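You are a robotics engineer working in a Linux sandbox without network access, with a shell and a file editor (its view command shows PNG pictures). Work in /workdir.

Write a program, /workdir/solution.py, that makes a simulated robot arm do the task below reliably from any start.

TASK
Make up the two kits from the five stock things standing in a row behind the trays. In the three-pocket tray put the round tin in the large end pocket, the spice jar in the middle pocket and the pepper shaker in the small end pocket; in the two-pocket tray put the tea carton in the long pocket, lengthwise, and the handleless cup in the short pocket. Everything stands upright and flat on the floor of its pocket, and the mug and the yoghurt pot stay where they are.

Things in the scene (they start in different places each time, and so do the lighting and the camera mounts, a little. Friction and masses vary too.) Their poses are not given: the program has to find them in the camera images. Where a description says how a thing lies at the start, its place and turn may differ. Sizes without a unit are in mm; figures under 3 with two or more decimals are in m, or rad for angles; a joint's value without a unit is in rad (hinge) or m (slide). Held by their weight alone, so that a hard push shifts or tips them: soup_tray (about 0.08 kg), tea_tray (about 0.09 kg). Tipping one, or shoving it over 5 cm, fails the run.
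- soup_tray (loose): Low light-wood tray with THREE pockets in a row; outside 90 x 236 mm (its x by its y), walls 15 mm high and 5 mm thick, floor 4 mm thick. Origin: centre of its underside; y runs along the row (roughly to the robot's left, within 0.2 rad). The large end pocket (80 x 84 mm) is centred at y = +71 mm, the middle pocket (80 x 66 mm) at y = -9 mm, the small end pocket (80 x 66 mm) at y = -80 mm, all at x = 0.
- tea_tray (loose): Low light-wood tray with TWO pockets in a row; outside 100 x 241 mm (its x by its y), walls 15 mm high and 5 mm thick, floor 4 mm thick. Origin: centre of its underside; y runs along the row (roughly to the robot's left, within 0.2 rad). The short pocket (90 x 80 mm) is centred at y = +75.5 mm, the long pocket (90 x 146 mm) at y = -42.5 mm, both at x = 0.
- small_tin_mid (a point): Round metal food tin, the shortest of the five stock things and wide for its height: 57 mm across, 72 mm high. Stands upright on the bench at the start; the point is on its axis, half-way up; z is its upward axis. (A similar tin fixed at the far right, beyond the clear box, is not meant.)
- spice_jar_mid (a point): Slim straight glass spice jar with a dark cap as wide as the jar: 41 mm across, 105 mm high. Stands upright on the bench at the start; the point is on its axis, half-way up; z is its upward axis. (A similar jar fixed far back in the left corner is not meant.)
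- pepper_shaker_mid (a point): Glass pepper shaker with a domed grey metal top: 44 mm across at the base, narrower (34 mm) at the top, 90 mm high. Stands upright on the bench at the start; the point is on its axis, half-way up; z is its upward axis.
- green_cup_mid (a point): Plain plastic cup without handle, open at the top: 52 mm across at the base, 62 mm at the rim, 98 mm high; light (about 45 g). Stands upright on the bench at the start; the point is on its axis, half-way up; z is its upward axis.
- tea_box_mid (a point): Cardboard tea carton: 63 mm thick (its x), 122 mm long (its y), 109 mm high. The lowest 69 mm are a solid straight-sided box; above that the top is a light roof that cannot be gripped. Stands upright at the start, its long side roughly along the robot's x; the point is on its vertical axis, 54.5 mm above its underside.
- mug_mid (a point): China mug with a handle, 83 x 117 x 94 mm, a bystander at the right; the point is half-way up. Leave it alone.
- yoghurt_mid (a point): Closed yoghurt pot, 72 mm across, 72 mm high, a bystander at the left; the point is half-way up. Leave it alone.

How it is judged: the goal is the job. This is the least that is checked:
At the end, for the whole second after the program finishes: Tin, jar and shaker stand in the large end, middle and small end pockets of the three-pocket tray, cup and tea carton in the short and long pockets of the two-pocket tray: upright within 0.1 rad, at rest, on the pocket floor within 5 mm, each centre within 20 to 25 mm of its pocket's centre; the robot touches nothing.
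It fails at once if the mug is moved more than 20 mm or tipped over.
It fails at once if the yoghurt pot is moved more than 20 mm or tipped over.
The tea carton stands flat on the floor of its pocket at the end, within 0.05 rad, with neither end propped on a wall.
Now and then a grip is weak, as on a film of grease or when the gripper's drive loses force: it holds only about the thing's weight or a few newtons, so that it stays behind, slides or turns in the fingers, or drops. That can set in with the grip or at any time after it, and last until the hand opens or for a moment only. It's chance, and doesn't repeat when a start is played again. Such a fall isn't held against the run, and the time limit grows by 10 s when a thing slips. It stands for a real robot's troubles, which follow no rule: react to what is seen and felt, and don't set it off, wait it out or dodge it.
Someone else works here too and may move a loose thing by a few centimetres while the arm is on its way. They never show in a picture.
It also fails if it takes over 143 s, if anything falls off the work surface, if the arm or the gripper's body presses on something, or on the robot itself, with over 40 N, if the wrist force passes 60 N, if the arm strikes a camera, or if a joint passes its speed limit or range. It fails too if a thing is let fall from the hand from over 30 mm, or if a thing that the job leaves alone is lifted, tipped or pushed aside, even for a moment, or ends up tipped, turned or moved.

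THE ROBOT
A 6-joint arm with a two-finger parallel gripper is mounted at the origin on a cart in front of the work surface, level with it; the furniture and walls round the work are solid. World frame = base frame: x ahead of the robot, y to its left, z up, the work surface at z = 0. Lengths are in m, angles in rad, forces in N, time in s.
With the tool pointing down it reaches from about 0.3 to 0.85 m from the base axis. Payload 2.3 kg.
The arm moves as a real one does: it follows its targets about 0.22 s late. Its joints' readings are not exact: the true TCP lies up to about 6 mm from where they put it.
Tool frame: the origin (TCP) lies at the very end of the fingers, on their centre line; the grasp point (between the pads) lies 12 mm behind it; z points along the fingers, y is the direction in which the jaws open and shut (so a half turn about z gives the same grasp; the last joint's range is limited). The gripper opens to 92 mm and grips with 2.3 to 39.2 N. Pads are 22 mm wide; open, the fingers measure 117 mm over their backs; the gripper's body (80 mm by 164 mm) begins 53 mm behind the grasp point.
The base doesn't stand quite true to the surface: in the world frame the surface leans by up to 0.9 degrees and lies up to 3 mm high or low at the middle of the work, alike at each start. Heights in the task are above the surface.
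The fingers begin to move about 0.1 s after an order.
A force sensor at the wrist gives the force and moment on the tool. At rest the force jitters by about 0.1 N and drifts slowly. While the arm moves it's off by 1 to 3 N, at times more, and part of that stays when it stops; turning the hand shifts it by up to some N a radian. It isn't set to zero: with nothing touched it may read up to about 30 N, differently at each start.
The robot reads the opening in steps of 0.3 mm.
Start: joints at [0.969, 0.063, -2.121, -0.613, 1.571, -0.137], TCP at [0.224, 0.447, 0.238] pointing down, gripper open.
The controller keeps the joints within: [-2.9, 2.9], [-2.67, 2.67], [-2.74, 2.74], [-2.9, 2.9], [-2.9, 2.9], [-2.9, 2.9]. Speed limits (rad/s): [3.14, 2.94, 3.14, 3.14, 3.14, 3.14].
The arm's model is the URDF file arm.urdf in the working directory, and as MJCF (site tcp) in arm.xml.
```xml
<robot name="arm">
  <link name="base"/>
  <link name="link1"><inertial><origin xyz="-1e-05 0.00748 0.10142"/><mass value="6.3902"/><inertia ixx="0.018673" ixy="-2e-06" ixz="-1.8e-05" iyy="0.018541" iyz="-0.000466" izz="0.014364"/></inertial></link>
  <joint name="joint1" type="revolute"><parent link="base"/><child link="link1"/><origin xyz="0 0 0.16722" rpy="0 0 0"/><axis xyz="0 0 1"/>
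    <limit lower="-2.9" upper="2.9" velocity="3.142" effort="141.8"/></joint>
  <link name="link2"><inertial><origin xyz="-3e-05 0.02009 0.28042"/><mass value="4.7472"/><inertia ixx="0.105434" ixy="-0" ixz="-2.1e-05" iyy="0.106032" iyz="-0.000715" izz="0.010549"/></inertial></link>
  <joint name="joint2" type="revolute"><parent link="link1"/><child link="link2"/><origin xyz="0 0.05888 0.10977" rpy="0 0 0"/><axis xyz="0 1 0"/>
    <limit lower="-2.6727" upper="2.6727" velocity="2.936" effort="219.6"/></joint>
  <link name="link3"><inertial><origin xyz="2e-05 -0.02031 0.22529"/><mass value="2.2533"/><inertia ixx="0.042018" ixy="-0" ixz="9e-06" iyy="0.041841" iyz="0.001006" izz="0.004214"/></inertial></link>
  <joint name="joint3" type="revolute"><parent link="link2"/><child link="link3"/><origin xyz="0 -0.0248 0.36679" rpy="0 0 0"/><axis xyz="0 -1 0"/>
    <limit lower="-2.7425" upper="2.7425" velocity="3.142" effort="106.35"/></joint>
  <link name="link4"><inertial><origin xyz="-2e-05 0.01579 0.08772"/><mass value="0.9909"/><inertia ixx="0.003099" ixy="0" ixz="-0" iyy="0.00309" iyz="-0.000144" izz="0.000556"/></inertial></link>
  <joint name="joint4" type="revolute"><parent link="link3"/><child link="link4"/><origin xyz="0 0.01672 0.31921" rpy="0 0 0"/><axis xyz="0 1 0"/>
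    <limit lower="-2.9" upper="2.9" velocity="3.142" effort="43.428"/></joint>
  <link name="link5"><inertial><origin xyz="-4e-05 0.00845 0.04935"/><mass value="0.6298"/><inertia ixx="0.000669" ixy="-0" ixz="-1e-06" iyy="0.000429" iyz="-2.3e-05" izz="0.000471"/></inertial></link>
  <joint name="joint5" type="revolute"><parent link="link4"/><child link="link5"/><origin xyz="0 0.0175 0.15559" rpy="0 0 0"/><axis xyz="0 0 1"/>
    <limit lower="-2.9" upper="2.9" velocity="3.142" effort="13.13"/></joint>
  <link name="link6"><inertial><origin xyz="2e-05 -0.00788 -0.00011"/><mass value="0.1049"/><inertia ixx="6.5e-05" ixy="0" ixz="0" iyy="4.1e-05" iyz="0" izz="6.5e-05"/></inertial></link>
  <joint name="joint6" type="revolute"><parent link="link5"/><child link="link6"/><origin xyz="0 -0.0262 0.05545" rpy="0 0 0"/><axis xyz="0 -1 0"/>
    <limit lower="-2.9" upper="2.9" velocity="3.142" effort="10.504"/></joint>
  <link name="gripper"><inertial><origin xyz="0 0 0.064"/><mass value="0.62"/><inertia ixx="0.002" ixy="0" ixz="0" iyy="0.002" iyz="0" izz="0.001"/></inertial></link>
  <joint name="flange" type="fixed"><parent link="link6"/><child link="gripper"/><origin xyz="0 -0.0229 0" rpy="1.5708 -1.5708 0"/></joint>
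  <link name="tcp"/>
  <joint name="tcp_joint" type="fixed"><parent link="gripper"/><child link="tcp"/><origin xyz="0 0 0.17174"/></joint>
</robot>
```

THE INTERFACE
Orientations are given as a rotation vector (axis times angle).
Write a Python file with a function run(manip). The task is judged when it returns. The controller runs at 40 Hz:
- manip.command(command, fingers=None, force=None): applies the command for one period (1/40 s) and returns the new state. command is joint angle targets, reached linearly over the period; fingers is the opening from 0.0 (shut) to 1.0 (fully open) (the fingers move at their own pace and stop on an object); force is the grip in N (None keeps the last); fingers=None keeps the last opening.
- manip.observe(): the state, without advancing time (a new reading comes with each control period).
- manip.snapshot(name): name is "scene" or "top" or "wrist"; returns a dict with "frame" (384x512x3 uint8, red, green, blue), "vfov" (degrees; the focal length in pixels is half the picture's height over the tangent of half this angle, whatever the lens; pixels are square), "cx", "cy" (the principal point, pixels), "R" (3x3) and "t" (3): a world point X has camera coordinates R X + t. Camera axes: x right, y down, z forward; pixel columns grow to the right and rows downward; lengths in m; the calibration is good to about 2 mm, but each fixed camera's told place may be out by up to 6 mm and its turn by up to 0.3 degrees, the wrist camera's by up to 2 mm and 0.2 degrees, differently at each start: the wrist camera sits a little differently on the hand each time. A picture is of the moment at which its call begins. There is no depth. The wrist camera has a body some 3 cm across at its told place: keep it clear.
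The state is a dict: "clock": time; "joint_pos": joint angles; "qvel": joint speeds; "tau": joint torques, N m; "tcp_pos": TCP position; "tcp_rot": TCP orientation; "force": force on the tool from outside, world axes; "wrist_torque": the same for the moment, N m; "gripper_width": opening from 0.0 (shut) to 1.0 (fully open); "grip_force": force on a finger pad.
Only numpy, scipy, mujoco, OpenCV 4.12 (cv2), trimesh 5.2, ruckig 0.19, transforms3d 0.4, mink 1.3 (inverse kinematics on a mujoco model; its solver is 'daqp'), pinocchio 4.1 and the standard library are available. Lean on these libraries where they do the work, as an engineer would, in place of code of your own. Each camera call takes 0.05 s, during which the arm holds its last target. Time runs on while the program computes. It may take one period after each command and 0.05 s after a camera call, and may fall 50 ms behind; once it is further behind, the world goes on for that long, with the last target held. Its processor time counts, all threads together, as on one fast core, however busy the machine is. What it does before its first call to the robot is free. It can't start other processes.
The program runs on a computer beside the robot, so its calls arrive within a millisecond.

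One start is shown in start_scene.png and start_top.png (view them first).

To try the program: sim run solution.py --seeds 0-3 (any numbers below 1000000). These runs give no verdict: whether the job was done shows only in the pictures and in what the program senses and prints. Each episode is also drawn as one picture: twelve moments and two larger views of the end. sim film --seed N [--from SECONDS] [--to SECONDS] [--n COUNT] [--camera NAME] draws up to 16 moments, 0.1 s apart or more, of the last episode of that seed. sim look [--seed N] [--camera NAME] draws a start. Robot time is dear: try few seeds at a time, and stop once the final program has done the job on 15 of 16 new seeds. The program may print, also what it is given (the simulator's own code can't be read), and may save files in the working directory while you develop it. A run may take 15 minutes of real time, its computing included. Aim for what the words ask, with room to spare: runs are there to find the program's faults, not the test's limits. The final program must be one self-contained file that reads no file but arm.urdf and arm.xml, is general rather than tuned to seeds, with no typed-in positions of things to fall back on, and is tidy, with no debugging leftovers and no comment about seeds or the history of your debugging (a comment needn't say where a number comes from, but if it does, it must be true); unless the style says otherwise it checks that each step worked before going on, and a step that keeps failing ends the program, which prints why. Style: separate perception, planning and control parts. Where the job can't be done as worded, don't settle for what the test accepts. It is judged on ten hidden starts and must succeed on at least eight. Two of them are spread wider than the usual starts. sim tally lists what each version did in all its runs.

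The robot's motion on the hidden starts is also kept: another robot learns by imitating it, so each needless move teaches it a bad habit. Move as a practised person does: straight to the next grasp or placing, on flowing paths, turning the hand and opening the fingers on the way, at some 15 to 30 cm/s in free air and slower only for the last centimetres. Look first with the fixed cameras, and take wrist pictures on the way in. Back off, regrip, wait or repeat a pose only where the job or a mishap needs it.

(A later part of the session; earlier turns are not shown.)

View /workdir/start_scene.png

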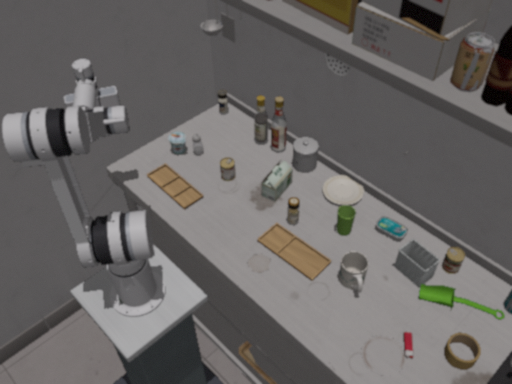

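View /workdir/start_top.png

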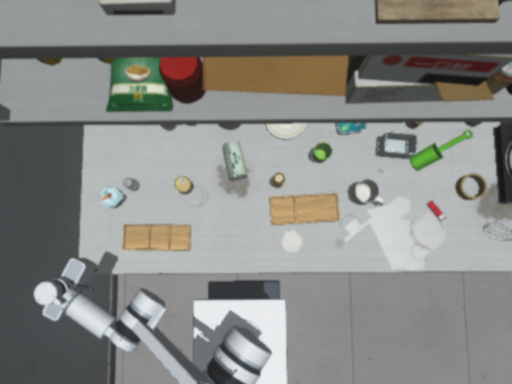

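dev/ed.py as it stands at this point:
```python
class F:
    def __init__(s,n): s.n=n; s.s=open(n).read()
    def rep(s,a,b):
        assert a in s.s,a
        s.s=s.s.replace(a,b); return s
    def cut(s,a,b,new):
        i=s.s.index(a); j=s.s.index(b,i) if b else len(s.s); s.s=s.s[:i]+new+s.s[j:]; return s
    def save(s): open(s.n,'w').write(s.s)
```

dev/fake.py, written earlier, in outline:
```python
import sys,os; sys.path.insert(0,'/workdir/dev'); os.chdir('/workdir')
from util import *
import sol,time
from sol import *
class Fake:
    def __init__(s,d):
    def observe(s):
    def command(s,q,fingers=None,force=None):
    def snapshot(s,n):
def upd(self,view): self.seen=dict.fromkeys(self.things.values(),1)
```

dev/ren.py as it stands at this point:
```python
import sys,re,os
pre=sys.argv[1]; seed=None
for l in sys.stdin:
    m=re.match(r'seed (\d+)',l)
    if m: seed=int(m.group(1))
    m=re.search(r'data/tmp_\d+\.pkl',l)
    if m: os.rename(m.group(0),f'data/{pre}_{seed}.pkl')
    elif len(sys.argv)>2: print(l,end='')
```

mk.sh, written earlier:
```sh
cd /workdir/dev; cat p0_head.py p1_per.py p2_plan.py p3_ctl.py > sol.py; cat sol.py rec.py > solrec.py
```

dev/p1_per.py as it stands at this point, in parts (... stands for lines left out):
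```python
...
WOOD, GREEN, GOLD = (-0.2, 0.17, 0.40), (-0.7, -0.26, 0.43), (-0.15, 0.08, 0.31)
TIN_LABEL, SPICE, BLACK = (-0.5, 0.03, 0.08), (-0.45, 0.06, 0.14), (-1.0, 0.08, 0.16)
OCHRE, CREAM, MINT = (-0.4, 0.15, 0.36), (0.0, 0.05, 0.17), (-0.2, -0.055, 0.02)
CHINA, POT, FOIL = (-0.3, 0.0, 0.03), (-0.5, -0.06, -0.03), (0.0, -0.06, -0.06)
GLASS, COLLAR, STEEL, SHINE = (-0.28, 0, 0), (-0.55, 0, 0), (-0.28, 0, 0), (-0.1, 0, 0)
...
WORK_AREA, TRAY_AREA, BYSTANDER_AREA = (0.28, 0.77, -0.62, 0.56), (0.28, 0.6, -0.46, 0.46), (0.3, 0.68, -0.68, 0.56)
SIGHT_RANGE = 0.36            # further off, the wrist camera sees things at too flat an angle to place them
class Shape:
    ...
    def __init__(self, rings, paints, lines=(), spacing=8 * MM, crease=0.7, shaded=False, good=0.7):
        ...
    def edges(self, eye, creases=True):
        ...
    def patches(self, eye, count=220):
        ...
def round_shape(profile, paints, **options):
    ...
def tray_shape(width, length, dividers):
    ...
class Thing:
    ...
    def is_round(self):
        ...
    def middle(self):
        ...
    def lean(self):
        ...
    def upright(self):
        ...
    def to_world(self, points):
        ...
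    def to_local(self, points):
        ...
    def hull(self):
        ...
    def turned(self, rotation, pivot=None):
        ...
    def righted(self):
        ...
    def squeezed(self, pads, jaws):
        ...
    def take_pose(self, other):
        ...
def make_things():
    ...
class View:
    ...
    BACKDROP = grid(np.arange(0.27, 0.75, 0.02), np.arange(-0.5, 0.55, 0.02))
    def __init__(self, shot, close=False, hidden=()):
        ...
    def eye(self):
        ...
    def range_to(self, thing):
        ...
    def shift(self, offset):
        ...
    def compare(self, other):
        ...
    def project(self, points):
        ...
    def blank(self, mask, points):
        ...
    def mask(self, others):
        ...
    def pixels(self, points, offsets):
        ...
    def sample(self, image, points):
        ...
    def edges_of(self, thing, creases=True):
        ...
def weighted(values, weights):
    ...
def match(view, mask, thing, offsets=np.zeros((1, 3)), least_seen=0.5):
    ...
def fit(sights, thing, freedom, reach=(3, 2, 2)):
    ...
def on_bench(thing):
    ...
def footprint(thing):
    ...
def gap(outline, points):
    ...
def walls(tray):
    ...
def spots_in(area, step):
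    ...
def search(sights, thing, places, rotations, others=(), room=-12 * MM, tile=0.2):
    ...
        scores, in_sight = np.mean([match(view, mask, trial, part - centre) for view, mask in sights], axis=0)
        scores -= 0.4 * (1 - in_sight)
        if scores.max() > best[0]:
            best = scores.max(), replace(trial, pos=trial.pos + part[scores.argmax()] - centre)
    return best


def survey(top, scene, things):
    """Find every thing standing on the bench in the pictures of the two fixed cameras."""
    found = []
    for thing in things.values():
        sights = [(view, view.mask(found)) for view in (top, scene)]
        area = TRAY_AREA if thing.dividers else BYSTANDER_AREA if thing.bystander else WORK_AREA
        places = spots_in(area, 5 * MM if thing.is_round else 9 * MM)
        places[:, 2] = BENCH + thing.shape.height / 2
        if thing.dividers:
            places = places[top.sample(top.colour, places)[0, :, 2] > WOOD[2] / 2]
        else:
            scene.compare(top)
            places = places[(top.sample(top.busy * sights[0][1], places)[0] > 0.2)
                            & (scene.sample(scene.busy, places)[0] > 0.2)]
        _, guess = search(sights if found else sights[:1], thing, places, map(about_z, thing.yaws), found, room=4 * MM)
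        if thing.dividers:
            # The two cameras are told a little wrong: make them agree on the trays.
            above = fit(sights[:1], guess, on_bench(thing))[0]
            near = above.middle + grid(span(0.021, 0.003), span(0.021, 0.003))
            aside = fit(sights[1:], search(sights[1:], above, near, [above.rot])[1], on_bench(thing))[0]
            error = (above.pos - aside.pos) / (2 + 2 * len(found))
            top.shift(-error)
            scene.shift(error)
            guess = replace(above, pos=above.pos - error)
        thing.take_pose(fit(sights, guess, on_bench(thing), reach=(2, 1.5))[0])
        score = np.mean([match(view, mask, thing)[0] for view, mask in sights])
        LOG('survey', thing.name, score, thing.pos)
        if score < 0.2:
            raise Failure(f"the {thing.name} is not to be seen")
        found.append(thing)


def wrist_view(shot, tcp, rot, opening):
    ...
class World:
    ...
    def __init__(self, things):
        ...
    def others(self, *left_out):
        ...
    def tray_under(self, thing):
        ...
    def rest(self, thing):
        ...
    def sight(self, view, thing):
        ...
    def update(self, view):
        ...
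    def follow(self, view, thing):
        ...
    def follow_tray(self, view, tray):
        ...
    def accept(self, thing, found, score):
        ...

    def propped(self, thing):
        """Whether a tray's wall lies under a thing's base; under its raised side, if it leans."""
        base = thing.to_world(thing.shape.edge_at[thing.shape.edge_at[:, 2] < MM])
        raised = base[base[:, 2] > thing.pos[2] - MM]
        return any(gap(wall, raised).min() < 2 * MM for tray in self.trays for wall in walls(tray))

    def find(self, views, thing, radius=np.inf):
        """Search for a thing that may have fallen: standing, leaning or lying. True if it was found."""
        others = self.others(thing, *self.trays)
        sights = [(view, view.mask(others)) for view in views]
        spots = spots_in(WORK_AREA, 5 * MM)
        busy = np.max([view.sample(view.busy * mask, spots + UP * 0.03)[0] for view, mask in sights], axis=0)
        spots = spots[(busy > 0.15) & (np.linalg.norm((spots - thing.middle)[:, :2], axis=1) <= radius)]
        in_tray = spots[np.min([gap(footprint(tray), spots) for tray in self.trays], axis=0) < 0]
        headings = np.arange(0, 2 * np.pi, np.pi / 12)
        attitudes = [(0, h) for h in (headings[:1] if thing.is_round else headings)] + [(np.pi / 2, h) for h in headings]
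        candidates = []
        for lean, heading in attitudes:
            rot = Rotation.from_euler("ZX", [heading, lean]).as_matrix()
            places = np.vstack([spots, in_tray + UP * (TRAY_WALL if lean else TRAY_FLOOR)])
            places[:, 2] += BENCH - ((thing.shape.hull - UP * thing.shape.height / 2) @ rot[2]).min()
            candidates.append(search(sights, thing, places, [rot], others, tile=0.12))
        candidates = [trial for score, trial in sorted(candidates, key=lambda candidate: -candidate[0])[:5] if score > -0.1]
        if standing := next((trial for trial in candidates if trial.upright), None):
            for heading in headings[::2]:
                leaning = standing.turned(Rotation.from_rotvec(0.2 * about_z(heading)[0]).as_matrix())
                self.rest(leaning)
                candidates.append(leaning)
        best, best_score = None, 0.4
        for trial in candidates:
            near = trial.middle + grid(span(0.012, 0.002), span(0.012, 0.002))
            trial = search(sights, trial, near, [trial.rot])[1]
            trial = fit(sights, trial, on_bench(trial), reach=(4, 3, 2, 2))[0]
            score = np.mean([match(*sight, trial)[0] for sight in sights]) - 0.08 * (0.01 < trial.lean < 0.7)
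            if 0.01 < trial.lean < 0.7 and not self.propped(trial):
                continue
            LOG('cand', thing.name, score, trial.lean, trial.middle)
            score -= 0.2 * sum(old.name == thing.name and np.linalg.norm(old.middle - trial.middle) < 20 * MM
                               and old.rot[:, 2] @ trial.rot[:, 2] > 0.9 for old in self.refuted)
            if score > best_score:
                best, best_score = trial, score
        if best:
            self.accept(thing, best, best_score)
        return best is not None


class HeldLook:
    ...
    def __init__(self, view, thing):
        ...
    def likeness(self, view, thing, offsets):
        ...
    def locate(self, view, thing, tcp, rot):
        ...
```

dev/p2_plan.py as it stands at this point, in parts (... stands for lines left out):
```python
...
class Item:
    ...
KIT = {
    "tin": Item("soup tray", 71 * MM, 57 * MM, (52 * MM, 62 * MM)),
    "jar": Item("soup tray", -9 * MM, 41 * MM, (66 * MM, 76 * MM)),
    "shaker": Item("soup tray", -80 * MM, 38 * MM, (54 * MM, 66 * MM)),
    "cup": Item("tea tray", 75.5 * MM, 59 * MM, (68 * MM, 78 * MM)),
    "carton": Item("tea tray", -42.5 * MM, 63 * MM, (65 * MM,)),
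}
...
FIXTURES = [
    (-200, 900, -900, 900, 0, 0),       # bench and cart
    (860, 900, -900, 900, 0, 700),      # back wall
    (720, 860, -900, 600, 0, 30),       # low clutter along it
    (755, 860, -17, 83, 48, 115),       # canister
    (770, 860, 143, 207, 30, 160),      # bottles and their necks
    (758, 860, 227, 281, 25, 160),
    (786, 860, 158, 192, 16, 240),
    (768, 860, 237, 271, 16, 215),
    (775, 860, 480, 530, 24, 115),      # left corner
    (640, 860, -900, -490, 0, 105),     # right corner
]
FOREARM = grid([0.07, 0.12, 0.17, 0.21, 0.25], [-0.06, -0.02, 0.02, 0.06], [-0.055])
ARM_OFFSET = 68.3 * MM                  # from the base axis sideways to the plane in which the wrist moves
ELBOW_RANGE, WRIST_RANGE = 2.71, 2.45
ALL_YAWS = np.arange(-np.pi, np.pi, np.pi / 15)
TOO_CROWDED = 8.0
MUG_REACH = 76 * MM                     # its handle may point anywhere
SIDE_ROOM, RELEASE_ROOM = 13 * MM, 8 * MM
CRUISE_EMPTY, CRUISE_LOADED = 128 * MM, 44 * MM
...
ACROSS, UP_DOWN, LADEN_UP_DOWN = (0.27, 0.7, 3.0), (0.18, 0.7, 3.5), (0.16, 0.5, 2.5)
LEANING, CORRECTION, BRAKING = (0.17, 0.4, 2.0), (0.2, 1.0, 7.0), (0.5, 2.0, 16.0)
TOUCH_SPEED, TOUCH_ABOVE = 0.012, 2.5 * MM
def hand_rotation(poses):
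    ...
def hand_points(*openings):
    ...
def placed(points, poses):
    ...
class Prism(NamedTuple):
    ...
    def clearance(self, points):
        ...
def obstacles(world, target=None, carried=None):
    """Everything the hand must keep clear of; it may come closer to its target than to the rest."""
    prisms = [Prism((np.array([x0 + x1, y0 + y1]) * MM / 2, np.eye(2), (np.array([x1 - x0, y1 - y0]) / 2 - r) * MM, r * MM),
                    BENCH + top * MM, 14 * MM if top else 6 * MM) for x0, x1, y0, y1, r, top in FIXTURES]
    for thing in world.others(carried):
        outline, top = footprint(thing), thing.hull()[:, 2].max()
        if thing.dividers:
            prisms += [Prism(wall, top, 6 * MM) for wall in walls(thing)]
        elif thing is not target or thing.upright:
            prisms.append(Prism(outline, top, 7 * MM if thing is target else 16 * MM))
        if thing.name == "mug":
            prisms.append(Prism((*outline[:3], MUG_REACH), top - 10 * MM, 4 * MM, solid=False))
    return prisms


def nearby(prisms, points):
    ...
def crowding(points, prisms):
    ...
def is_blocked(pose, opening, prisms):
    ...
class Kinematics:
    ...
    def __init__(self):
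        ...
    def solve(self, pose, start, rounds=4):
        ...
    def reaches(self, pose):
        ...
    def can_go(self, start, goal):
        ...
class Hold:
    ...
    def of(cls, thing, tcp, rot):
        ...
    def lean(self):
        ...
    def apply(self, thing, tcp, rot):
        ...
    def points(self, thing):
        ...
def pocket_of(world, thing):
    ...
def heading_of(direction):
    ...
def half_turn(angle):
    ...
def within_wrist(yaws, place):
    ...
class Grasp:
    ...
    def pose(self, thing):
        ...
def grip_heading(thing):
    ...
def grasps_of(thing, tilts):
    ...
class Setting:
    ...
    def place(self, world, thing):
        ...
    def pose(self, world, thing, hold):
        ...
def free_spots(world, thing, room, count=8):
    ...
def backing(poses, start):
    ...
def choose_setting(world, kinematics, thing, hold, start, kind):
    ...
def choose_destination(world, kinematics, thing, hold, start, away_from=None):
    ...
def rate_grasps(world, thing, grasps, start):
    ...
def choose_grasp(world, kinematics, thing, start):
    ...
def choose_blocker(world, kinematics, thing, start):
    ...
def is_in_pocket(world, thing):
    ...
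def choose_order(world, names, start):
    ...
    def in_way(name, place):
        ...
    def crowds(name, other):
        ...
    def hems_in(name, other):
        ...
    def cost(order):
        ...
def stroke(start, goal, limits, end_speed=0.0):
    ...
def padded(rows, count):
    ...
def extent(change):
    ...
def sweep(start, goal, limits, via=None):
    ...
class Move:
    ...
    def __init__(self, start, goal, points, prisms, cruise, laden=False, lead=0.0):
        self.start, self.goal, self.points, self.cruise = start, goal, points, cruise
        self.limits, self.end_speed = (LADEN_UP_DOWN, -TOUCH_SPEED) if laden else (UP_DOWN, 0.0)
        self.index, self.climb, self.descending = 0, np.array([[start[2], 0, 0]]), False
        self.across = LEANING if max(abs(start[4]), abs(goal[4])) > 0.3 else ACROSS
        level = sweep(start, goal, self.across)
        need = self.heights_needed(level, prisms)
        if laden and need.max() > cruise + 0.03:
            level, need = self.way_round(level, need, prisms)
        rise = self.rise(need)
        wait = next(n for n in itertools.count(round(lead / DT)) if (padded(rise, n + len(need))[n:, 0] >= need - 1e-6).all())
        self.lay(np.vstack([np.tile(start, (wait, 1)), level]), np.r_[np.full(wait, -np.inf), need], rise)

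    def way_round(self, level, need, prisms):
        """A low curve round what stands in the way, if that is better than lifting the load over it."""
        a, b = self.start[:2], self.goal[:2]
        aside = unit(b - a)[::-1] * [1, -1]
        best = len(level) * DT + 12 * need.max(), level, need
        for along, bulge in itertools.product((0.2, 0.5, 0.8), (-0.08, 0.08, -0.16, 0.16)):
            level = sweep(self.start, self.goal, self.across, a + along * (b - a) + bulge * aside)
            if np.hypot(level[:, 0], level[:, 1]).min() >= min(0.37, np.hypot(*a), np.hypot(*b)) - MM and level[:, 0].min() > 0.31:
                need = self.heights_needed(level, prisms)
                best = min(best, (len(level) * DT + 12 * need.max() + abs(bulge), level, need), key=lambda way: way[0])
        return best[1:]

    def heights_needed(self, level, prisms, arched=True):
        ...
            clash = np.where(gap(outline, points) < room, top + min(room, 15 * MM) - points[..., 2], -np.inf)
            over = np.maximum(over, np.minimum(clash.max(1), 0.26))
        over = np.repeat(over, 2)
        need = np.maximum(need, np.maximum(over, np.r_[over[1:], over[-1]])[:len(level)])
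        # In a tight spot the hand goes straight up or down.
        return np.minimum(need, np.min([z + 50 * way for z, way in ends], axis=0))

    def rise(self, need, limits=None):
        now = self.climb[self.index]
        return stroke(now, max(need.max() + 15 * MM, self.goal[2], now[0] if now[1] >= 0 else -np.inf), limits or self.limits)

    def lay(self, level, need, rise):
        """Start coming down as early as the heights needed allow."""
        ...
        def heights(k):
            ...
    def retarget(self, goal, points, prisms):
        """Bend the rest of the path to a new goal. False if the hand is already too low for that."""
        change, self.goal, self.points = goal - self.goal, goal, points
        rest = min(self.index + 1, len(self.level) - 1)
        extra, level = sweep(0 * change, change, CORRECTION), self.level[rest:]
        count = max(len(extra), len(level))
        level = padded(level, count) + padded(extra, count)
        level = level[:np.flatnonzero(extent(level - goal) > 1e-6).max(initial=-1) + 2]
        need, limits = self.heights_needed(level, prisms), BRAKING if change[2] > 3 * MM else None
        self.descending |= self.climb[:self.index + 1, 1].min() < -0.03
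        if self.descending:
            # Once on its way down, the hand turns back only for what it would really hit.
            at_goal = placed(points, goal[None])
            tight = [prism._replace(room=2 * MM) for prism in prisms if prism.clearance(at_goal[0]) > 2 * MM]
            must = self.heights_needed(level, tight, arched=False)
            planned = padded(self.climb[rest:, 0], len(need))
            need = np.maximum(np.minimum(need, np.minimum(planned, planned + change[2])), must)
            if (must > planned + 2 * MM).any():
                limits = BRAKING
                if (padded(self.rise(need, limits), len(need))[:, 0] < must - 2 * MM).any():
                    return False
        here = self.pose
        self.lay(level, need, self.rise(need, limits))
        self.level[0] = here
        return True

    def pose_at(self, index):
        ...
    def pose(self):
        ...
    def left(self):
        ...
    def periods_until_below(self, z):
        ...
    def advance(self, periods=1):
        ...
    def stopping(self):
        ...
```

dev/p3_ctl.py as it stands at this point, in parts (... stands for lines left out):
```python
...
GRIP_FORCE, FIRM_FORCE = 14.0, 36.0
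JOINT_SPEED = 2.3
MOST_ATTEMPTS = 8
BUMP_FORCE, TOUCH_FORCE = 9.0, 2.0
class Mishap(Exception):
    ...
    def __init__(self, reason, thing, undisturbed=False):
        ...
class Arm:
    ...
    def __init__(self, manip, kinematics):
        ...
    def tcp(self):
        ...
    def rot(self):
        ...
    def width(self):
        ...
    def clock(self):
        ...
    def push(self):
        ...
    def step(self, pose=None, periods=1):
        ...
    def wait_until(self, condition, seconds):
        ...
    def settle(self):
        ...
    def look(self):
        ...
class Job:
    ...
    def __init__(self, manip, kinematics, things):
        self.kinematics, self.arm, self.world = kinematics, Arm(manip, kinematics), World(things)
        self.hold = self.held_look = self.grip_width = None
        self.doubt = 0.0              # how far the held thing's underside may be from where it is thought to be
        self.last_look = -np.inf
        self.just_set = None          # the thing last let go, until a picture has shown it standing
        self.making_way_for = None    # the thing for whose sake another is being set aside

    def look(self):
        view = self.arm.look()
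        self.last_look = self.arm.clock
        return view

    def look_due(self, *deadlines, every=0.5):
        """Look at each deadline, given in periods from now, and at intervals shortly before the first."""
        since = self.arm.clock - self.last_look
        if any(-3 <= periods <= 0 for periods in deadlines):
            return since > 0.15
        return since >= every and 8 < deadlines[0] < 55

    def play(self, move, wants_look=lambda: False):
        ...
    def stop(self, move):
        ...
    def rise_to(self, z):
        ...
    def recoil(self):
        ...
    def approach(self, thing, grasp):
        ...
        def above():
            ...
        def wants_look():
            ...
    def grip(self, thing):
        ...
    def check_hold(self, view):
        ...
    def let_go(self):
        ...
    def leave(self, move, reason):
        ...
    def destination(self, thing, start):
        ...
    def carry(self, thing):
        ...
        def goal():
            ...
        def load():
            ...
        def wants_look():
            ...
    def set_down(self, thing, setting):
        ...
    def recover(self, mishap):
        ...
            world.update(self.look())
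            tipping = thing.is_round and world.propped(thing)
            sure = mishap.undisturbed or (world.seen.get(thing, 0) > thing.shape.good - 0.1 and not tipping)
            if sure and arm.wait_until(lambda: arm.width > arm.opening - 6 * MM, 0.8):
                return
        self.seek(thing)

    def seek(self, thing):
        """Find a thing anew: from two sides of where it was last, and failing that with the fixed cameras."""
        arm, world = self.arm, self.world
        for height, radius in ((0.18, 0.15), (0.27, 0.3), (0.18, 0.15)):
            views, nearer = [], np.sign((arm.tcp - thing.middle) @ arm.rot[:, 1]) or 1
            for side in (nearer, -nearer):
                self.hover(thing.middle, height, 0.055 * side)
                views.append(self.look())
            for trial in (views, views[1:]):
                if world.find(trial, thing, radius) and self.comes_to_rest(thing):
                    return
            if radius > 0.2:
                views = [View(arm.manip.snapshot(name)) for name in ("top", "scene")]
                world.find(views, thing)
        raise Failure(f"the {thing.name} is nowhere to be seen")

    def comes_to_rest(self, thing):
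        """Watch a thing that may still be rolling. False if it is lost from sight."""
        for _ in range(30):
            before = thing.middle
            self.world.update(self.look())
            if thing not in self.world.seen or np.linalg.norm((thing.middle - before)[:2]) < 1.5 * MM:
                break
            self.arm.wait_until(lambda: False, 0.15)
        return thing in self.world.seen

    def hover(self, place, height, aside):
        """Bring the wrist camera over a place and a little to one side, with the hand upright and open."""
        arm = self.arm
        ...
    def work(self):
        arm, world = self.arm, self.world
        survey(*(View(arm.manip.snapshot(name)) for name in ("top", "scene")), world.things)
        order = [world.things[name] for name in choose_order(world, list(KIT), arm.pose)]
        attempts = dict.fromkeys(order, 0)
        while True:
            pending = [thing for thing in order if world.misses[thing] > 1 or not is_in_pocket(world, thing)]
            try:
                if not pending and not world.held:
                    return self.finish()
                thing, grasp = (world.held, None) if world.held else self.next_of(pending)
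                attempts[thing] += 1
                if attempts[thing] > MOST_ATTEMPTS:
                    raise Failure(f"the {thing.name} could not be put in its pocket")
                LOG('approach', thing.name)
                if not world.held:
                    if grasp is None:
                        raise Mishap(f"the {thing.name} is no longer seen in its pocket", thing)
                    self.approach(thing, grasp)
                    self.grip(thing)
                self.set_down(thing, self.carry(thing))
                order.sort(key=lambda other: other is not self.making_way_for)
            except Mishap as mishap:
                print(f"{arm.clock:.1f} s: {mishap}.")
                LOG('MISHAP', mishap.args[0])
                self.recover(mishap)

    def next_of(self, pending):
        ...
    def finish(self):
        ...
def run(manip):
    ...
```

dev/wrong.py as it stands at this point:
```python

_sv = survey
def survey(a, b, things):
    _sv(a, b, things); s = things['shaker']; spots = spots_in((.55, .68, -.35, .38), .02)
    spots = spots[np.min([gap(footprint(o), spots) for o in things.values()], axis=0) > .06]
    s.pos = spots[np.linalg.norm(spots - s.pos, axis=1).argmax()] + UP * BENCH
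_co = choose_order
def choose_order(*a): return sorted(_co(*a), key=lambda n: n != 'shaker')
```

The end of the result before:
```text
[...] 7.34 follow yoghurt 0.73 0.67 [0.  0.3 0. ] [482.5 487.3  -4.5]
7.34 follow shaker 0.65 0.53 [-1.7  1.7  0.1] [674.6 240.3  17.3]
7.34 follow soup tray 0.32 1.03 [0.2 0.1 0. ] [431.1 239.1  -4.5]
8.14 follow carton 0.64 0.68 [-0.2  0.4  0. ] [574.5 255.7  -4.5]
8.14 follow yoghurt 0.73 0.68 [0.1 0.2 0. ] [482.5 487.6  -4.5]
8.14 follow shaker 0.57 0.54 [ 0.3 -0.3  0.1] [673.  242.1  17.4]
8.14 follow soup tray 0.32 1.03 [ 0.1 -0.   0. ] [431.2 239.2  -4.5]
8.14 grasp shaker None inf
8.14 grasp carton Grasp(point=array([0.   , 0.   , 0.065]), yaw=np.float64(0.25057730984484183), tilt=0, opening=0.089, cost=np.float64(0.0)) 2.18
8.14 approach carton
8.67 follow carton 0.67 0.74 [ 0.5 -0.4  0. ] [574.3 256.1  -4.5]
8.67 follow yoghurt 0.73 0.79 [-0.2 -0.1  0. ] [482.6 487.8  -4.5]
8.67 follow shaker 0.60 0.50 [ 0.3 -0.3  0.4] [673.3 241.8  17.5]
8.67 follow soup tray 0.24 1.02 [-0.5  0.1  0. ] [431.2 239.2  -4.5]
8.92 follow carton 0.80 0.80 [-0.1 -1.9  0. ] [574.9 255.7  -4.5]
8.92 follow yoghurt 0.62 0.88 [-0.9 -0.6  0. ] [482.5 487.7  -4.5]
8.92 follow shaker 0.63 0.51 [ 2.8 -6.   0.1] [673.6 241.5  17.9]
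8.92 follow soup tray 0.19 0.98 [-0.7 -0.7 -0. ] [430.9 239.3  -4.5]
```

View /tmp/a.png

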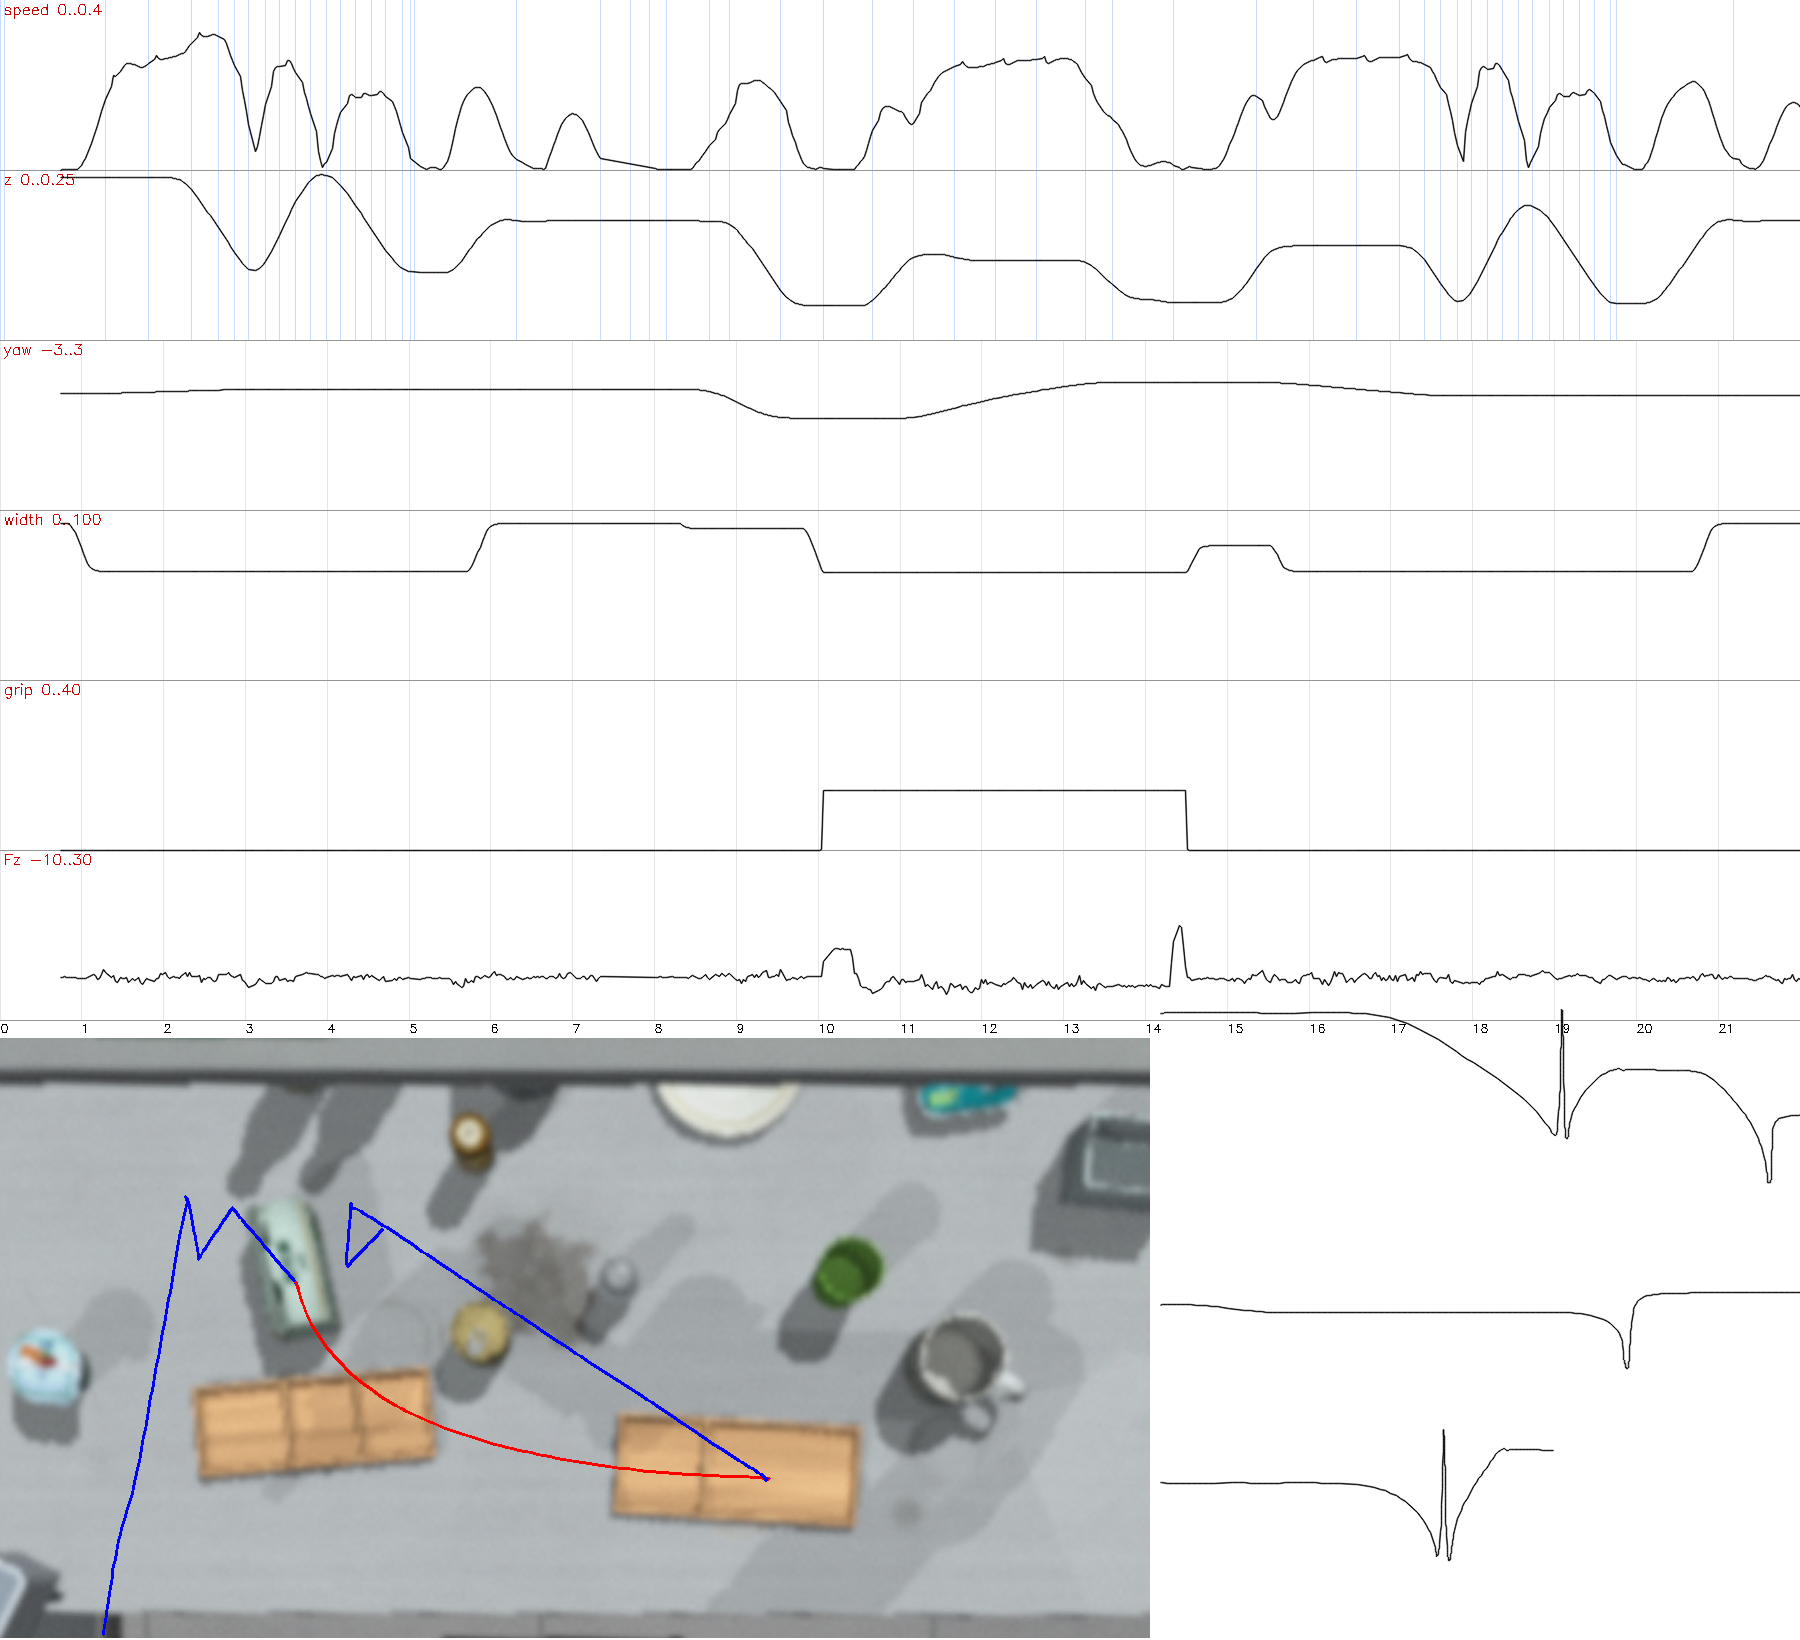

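```bash
cd /workdir/dev && export OPENBLAS_NUM_THREADS=1; cat > e1.py <<'E'
from ed import F
F('p1_per.py').rep('''def survey(top, scene, things):
    """Find every thing standing on the bench in the pictures of the two fixed cameras."""''','''def survey(top, scene, things, refuted=()):
    """Find every thing standing on the bench in the pictures of the two fixed cameras."""''').rep('''        if thing.dividers:
            places = places[top''','''        for wrong in (wrong for wrong in refuted if wrong.name == thing.name):
            places = places[np.linalg.norm(places - wrong.middle, axis=1) > 35 * MM]
        if thing.dividers:
            places = places[top''').rep("if score < 0.2:\n            raise","if score < 0.1:\n            raise").rep(
"def find(self, views, thing, radius=np.inf):","def find(self, views, thing, least_score, radius=np.inf):").rep("best, best_score = None, 0.4\n","best, best_score = None, least_score\n").rep('''    def find(self''','''    def second_guess(self, first_views, thing):
        """Move a thing to the next best place that the first pictures offer for it."""
        copies = {name: replace(each) for name, each in self.things.items()}
        survey(*first_views, copies, self.refuted)
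        thing.take_pose(copies[thing.name])
        self.misses[thing] = 0

    def find(self''').save()
F('p2_plan.py').rep('''    def rise(self, need, limits=None):''','''    def rise(self, need):''').rep("else -np.inf), limits or self.limits)","else -np.inf), self.limits)").rep('''        need, limits = self.heights_needed(level, prisms), BRAKING if change[2] > 3 * MM else None
''','''        need, brisk = self.heights_needed(level, prisms), (self.limits[0], *BRAKING[1:])
''').rep('''            if (must > planned + 2 * MM).any():
                limits = BRAKING
                if (padded(self.rise(need, limits), len(need))[:, 0] < must - 2 * MM).any():
                    return False
''','''            in_the_way = (must > planned + 2 * MM).any()
            if in_the_way or change[2] > 3 * MM:
                self.limits = brisk
            if in_the_way and (padded(self.rise(need), len(need))[:, 0] < must - 2 * MM).any():
                return False
''').rep("self.lay(level, need, self.rise(need, limits))","self.lay(level, need, self.rise(need))").rep("need, brisk = self.heights_needed(level, prisms), (self.limits[0], *BRAKING[1:])","need = self.heights_needed(level, prisms)").rep("self.limits = brisk","self.limits = self.limits[0], *BRAKING[1:]").save()
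F('p3_ctl.py').cut("    def seek(self, thing):","    def comes_to_rest",'''    def seek(self, thing):
        """Find a thing anew: close to where it was last, then further off, then with the fixed cameras."""
        world, sure = self.world, thing.shape.good - 0.1
        if self.look_for(thing, 0.18, 0.15, sure):
            return
        if thing in world.unchecked:
            return world.second_guess(self.first_views, thing)
        if self.look_for(thing, 0.27, 0.3, sure):
            return
        world.find(self.fixed_views(), thing, 0.3)
        if not self.look_for(thing, 0.18, 0.15, 0.4):
            raise Failure(f"the {thing.name} is nowhere to be seen")

    def look_for(self, thing, height, radius, least_score):
        """Search round a thing's last place in two wrist pictures, taken from either side of it."""
        arm, views = self.arm, []
        nearer = np.sign((arm.tcp - thing.middle) @ arm.rot[:, 1]) or 1
        for side in (nearer, -nearer):
            self.hover(thing.middle, height, 0.055 * side)
            views.append(self.look())
        return any(self.world.find(trial, thing, least_score, radius) and self.comes_to_rest(thing)
                   for trial in (views, views[1:]))

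''').rep('''        survey(*(View(arm.manip.snapshot(name)) for name in ("top", "scene")), world.things)
''','''        self.first_views = self.fixed_views()
        survey(*self.first_views, world.things)
''').rep('''    def look_due(''','''    def fixed_views(self):
        return [View(self.arm.manip.snapshot(name)) for name in ("top", "scene")]

    def look_due(''').rep('''        self.last_look = -np.inf
''','''        self.first_views, self.last_look = None, -np.inf
''').save()
F('wrong.py').rep("def survey(a, b, things):\n    _sv(a, b, things);","def survey(a, b, things, *r):\n    if r: return _sv(a, b, things, *r)\n    _sv(a, b, things);").save()
E
python e1.py; sh mk.sh; cat > t18.py <<'E'
# fake run where the target is unseen for a while, or moves late: look for bobs
from fake import *
rng=np.random.default_rng(0); worst=[]
oa=Job.approach; S={}
def app(self,thing,grasp):
    S.update(job=self,thing=thing,blind=rng.integers(0,3),jump=rng.uniform(.05,.3) if rng.random()<.7 else 0,n=len(self.arm.manip.log))
    try: oa(self,thing,grasp)
    finally:
        z=np.array([l[3]['tcp_pos'][2] for l in self.arm.manip.log[S['n']:]]); k=z.argmax() if S['n']<9 else int(np.argmax(np.diff(z)<-.001))
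        worst.append((round(float((z[k:]-np.minimum.accumulate(z[k:])).max()),3),thing.name,round(len(z)*DT,1))); S['thing']=None
def upd(self,view):
    self.seen=dict.fromkeys(self.things.values(),1); t=S.get('thing')
    if t is not None:
        d=np.linalg.norm((S['job'].arm.tcp-t.pos)[:2])
        if d<S['jump']:
            for _ in range(20):
                a=rng.uniform(0,7); p=t.pos+.035*about_z(a)[0]
                if min(gap(footprint(o),replace(t,pos=p).hull()).min() for o in self.others(t))>.015: t.pos=p; break
            S['jump']=0
        if d<.09 and S['blind']: S['blind']-=1; del self.seen[t]
World.update=upd; Job.approach=app
for i in range(0,16): f=Fake(load(f's_{i}')); run(f)
print(sorted(worst)[::-1][:15])
E
python t18.py | sort | uniq -c; cd ..; cat dev/sol.py dev/wrong.py dev/rec.py > dev/solwrong.py; sim run dev/solwrong.py --seeds 56-56 | python dev/ren.py t v; cd dev; python plot.py t_56 0 22
```

View /tmp/a.png

```text
     16 Both kits are made up.
      1 [(0.023, 'cup', 2.4), (0.023, 'cup', 2.4), (0.01, 'jar', 3.3), (0.01, 'cup', 2.4), (0.01, 'cup', 2.4), (0.01, 'cup', 2.2), (0.007, 'jar', 2.5), (0.007, 'jar', 2.5), (0.007, 'jar', 2.5), (0.007, 'jar', 2.2), (0.007, 'carton', 2.5), (0.007, 'carton', 2.5), (0.006, 'jar', 2.4), (0.006, 'carton', 2.3), (0.006, 'carton', 2.2)]
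seed 56: ran (44.64 s, 2.54 s of it while the program computed)
  peaks (forces smoothed over 0.04 s; joint_speed as a share of its limit): {'wrist_N': 18.55, 'joint_speed': 0.5}
  printed:
    3.2 s: the shaker is not where it was.
    11.4 s: the shaker got only a weak grip.
    Both kits are made up.
seed 56 drawn, picture: /workdir/pics/film_100_56.png
1 run
```

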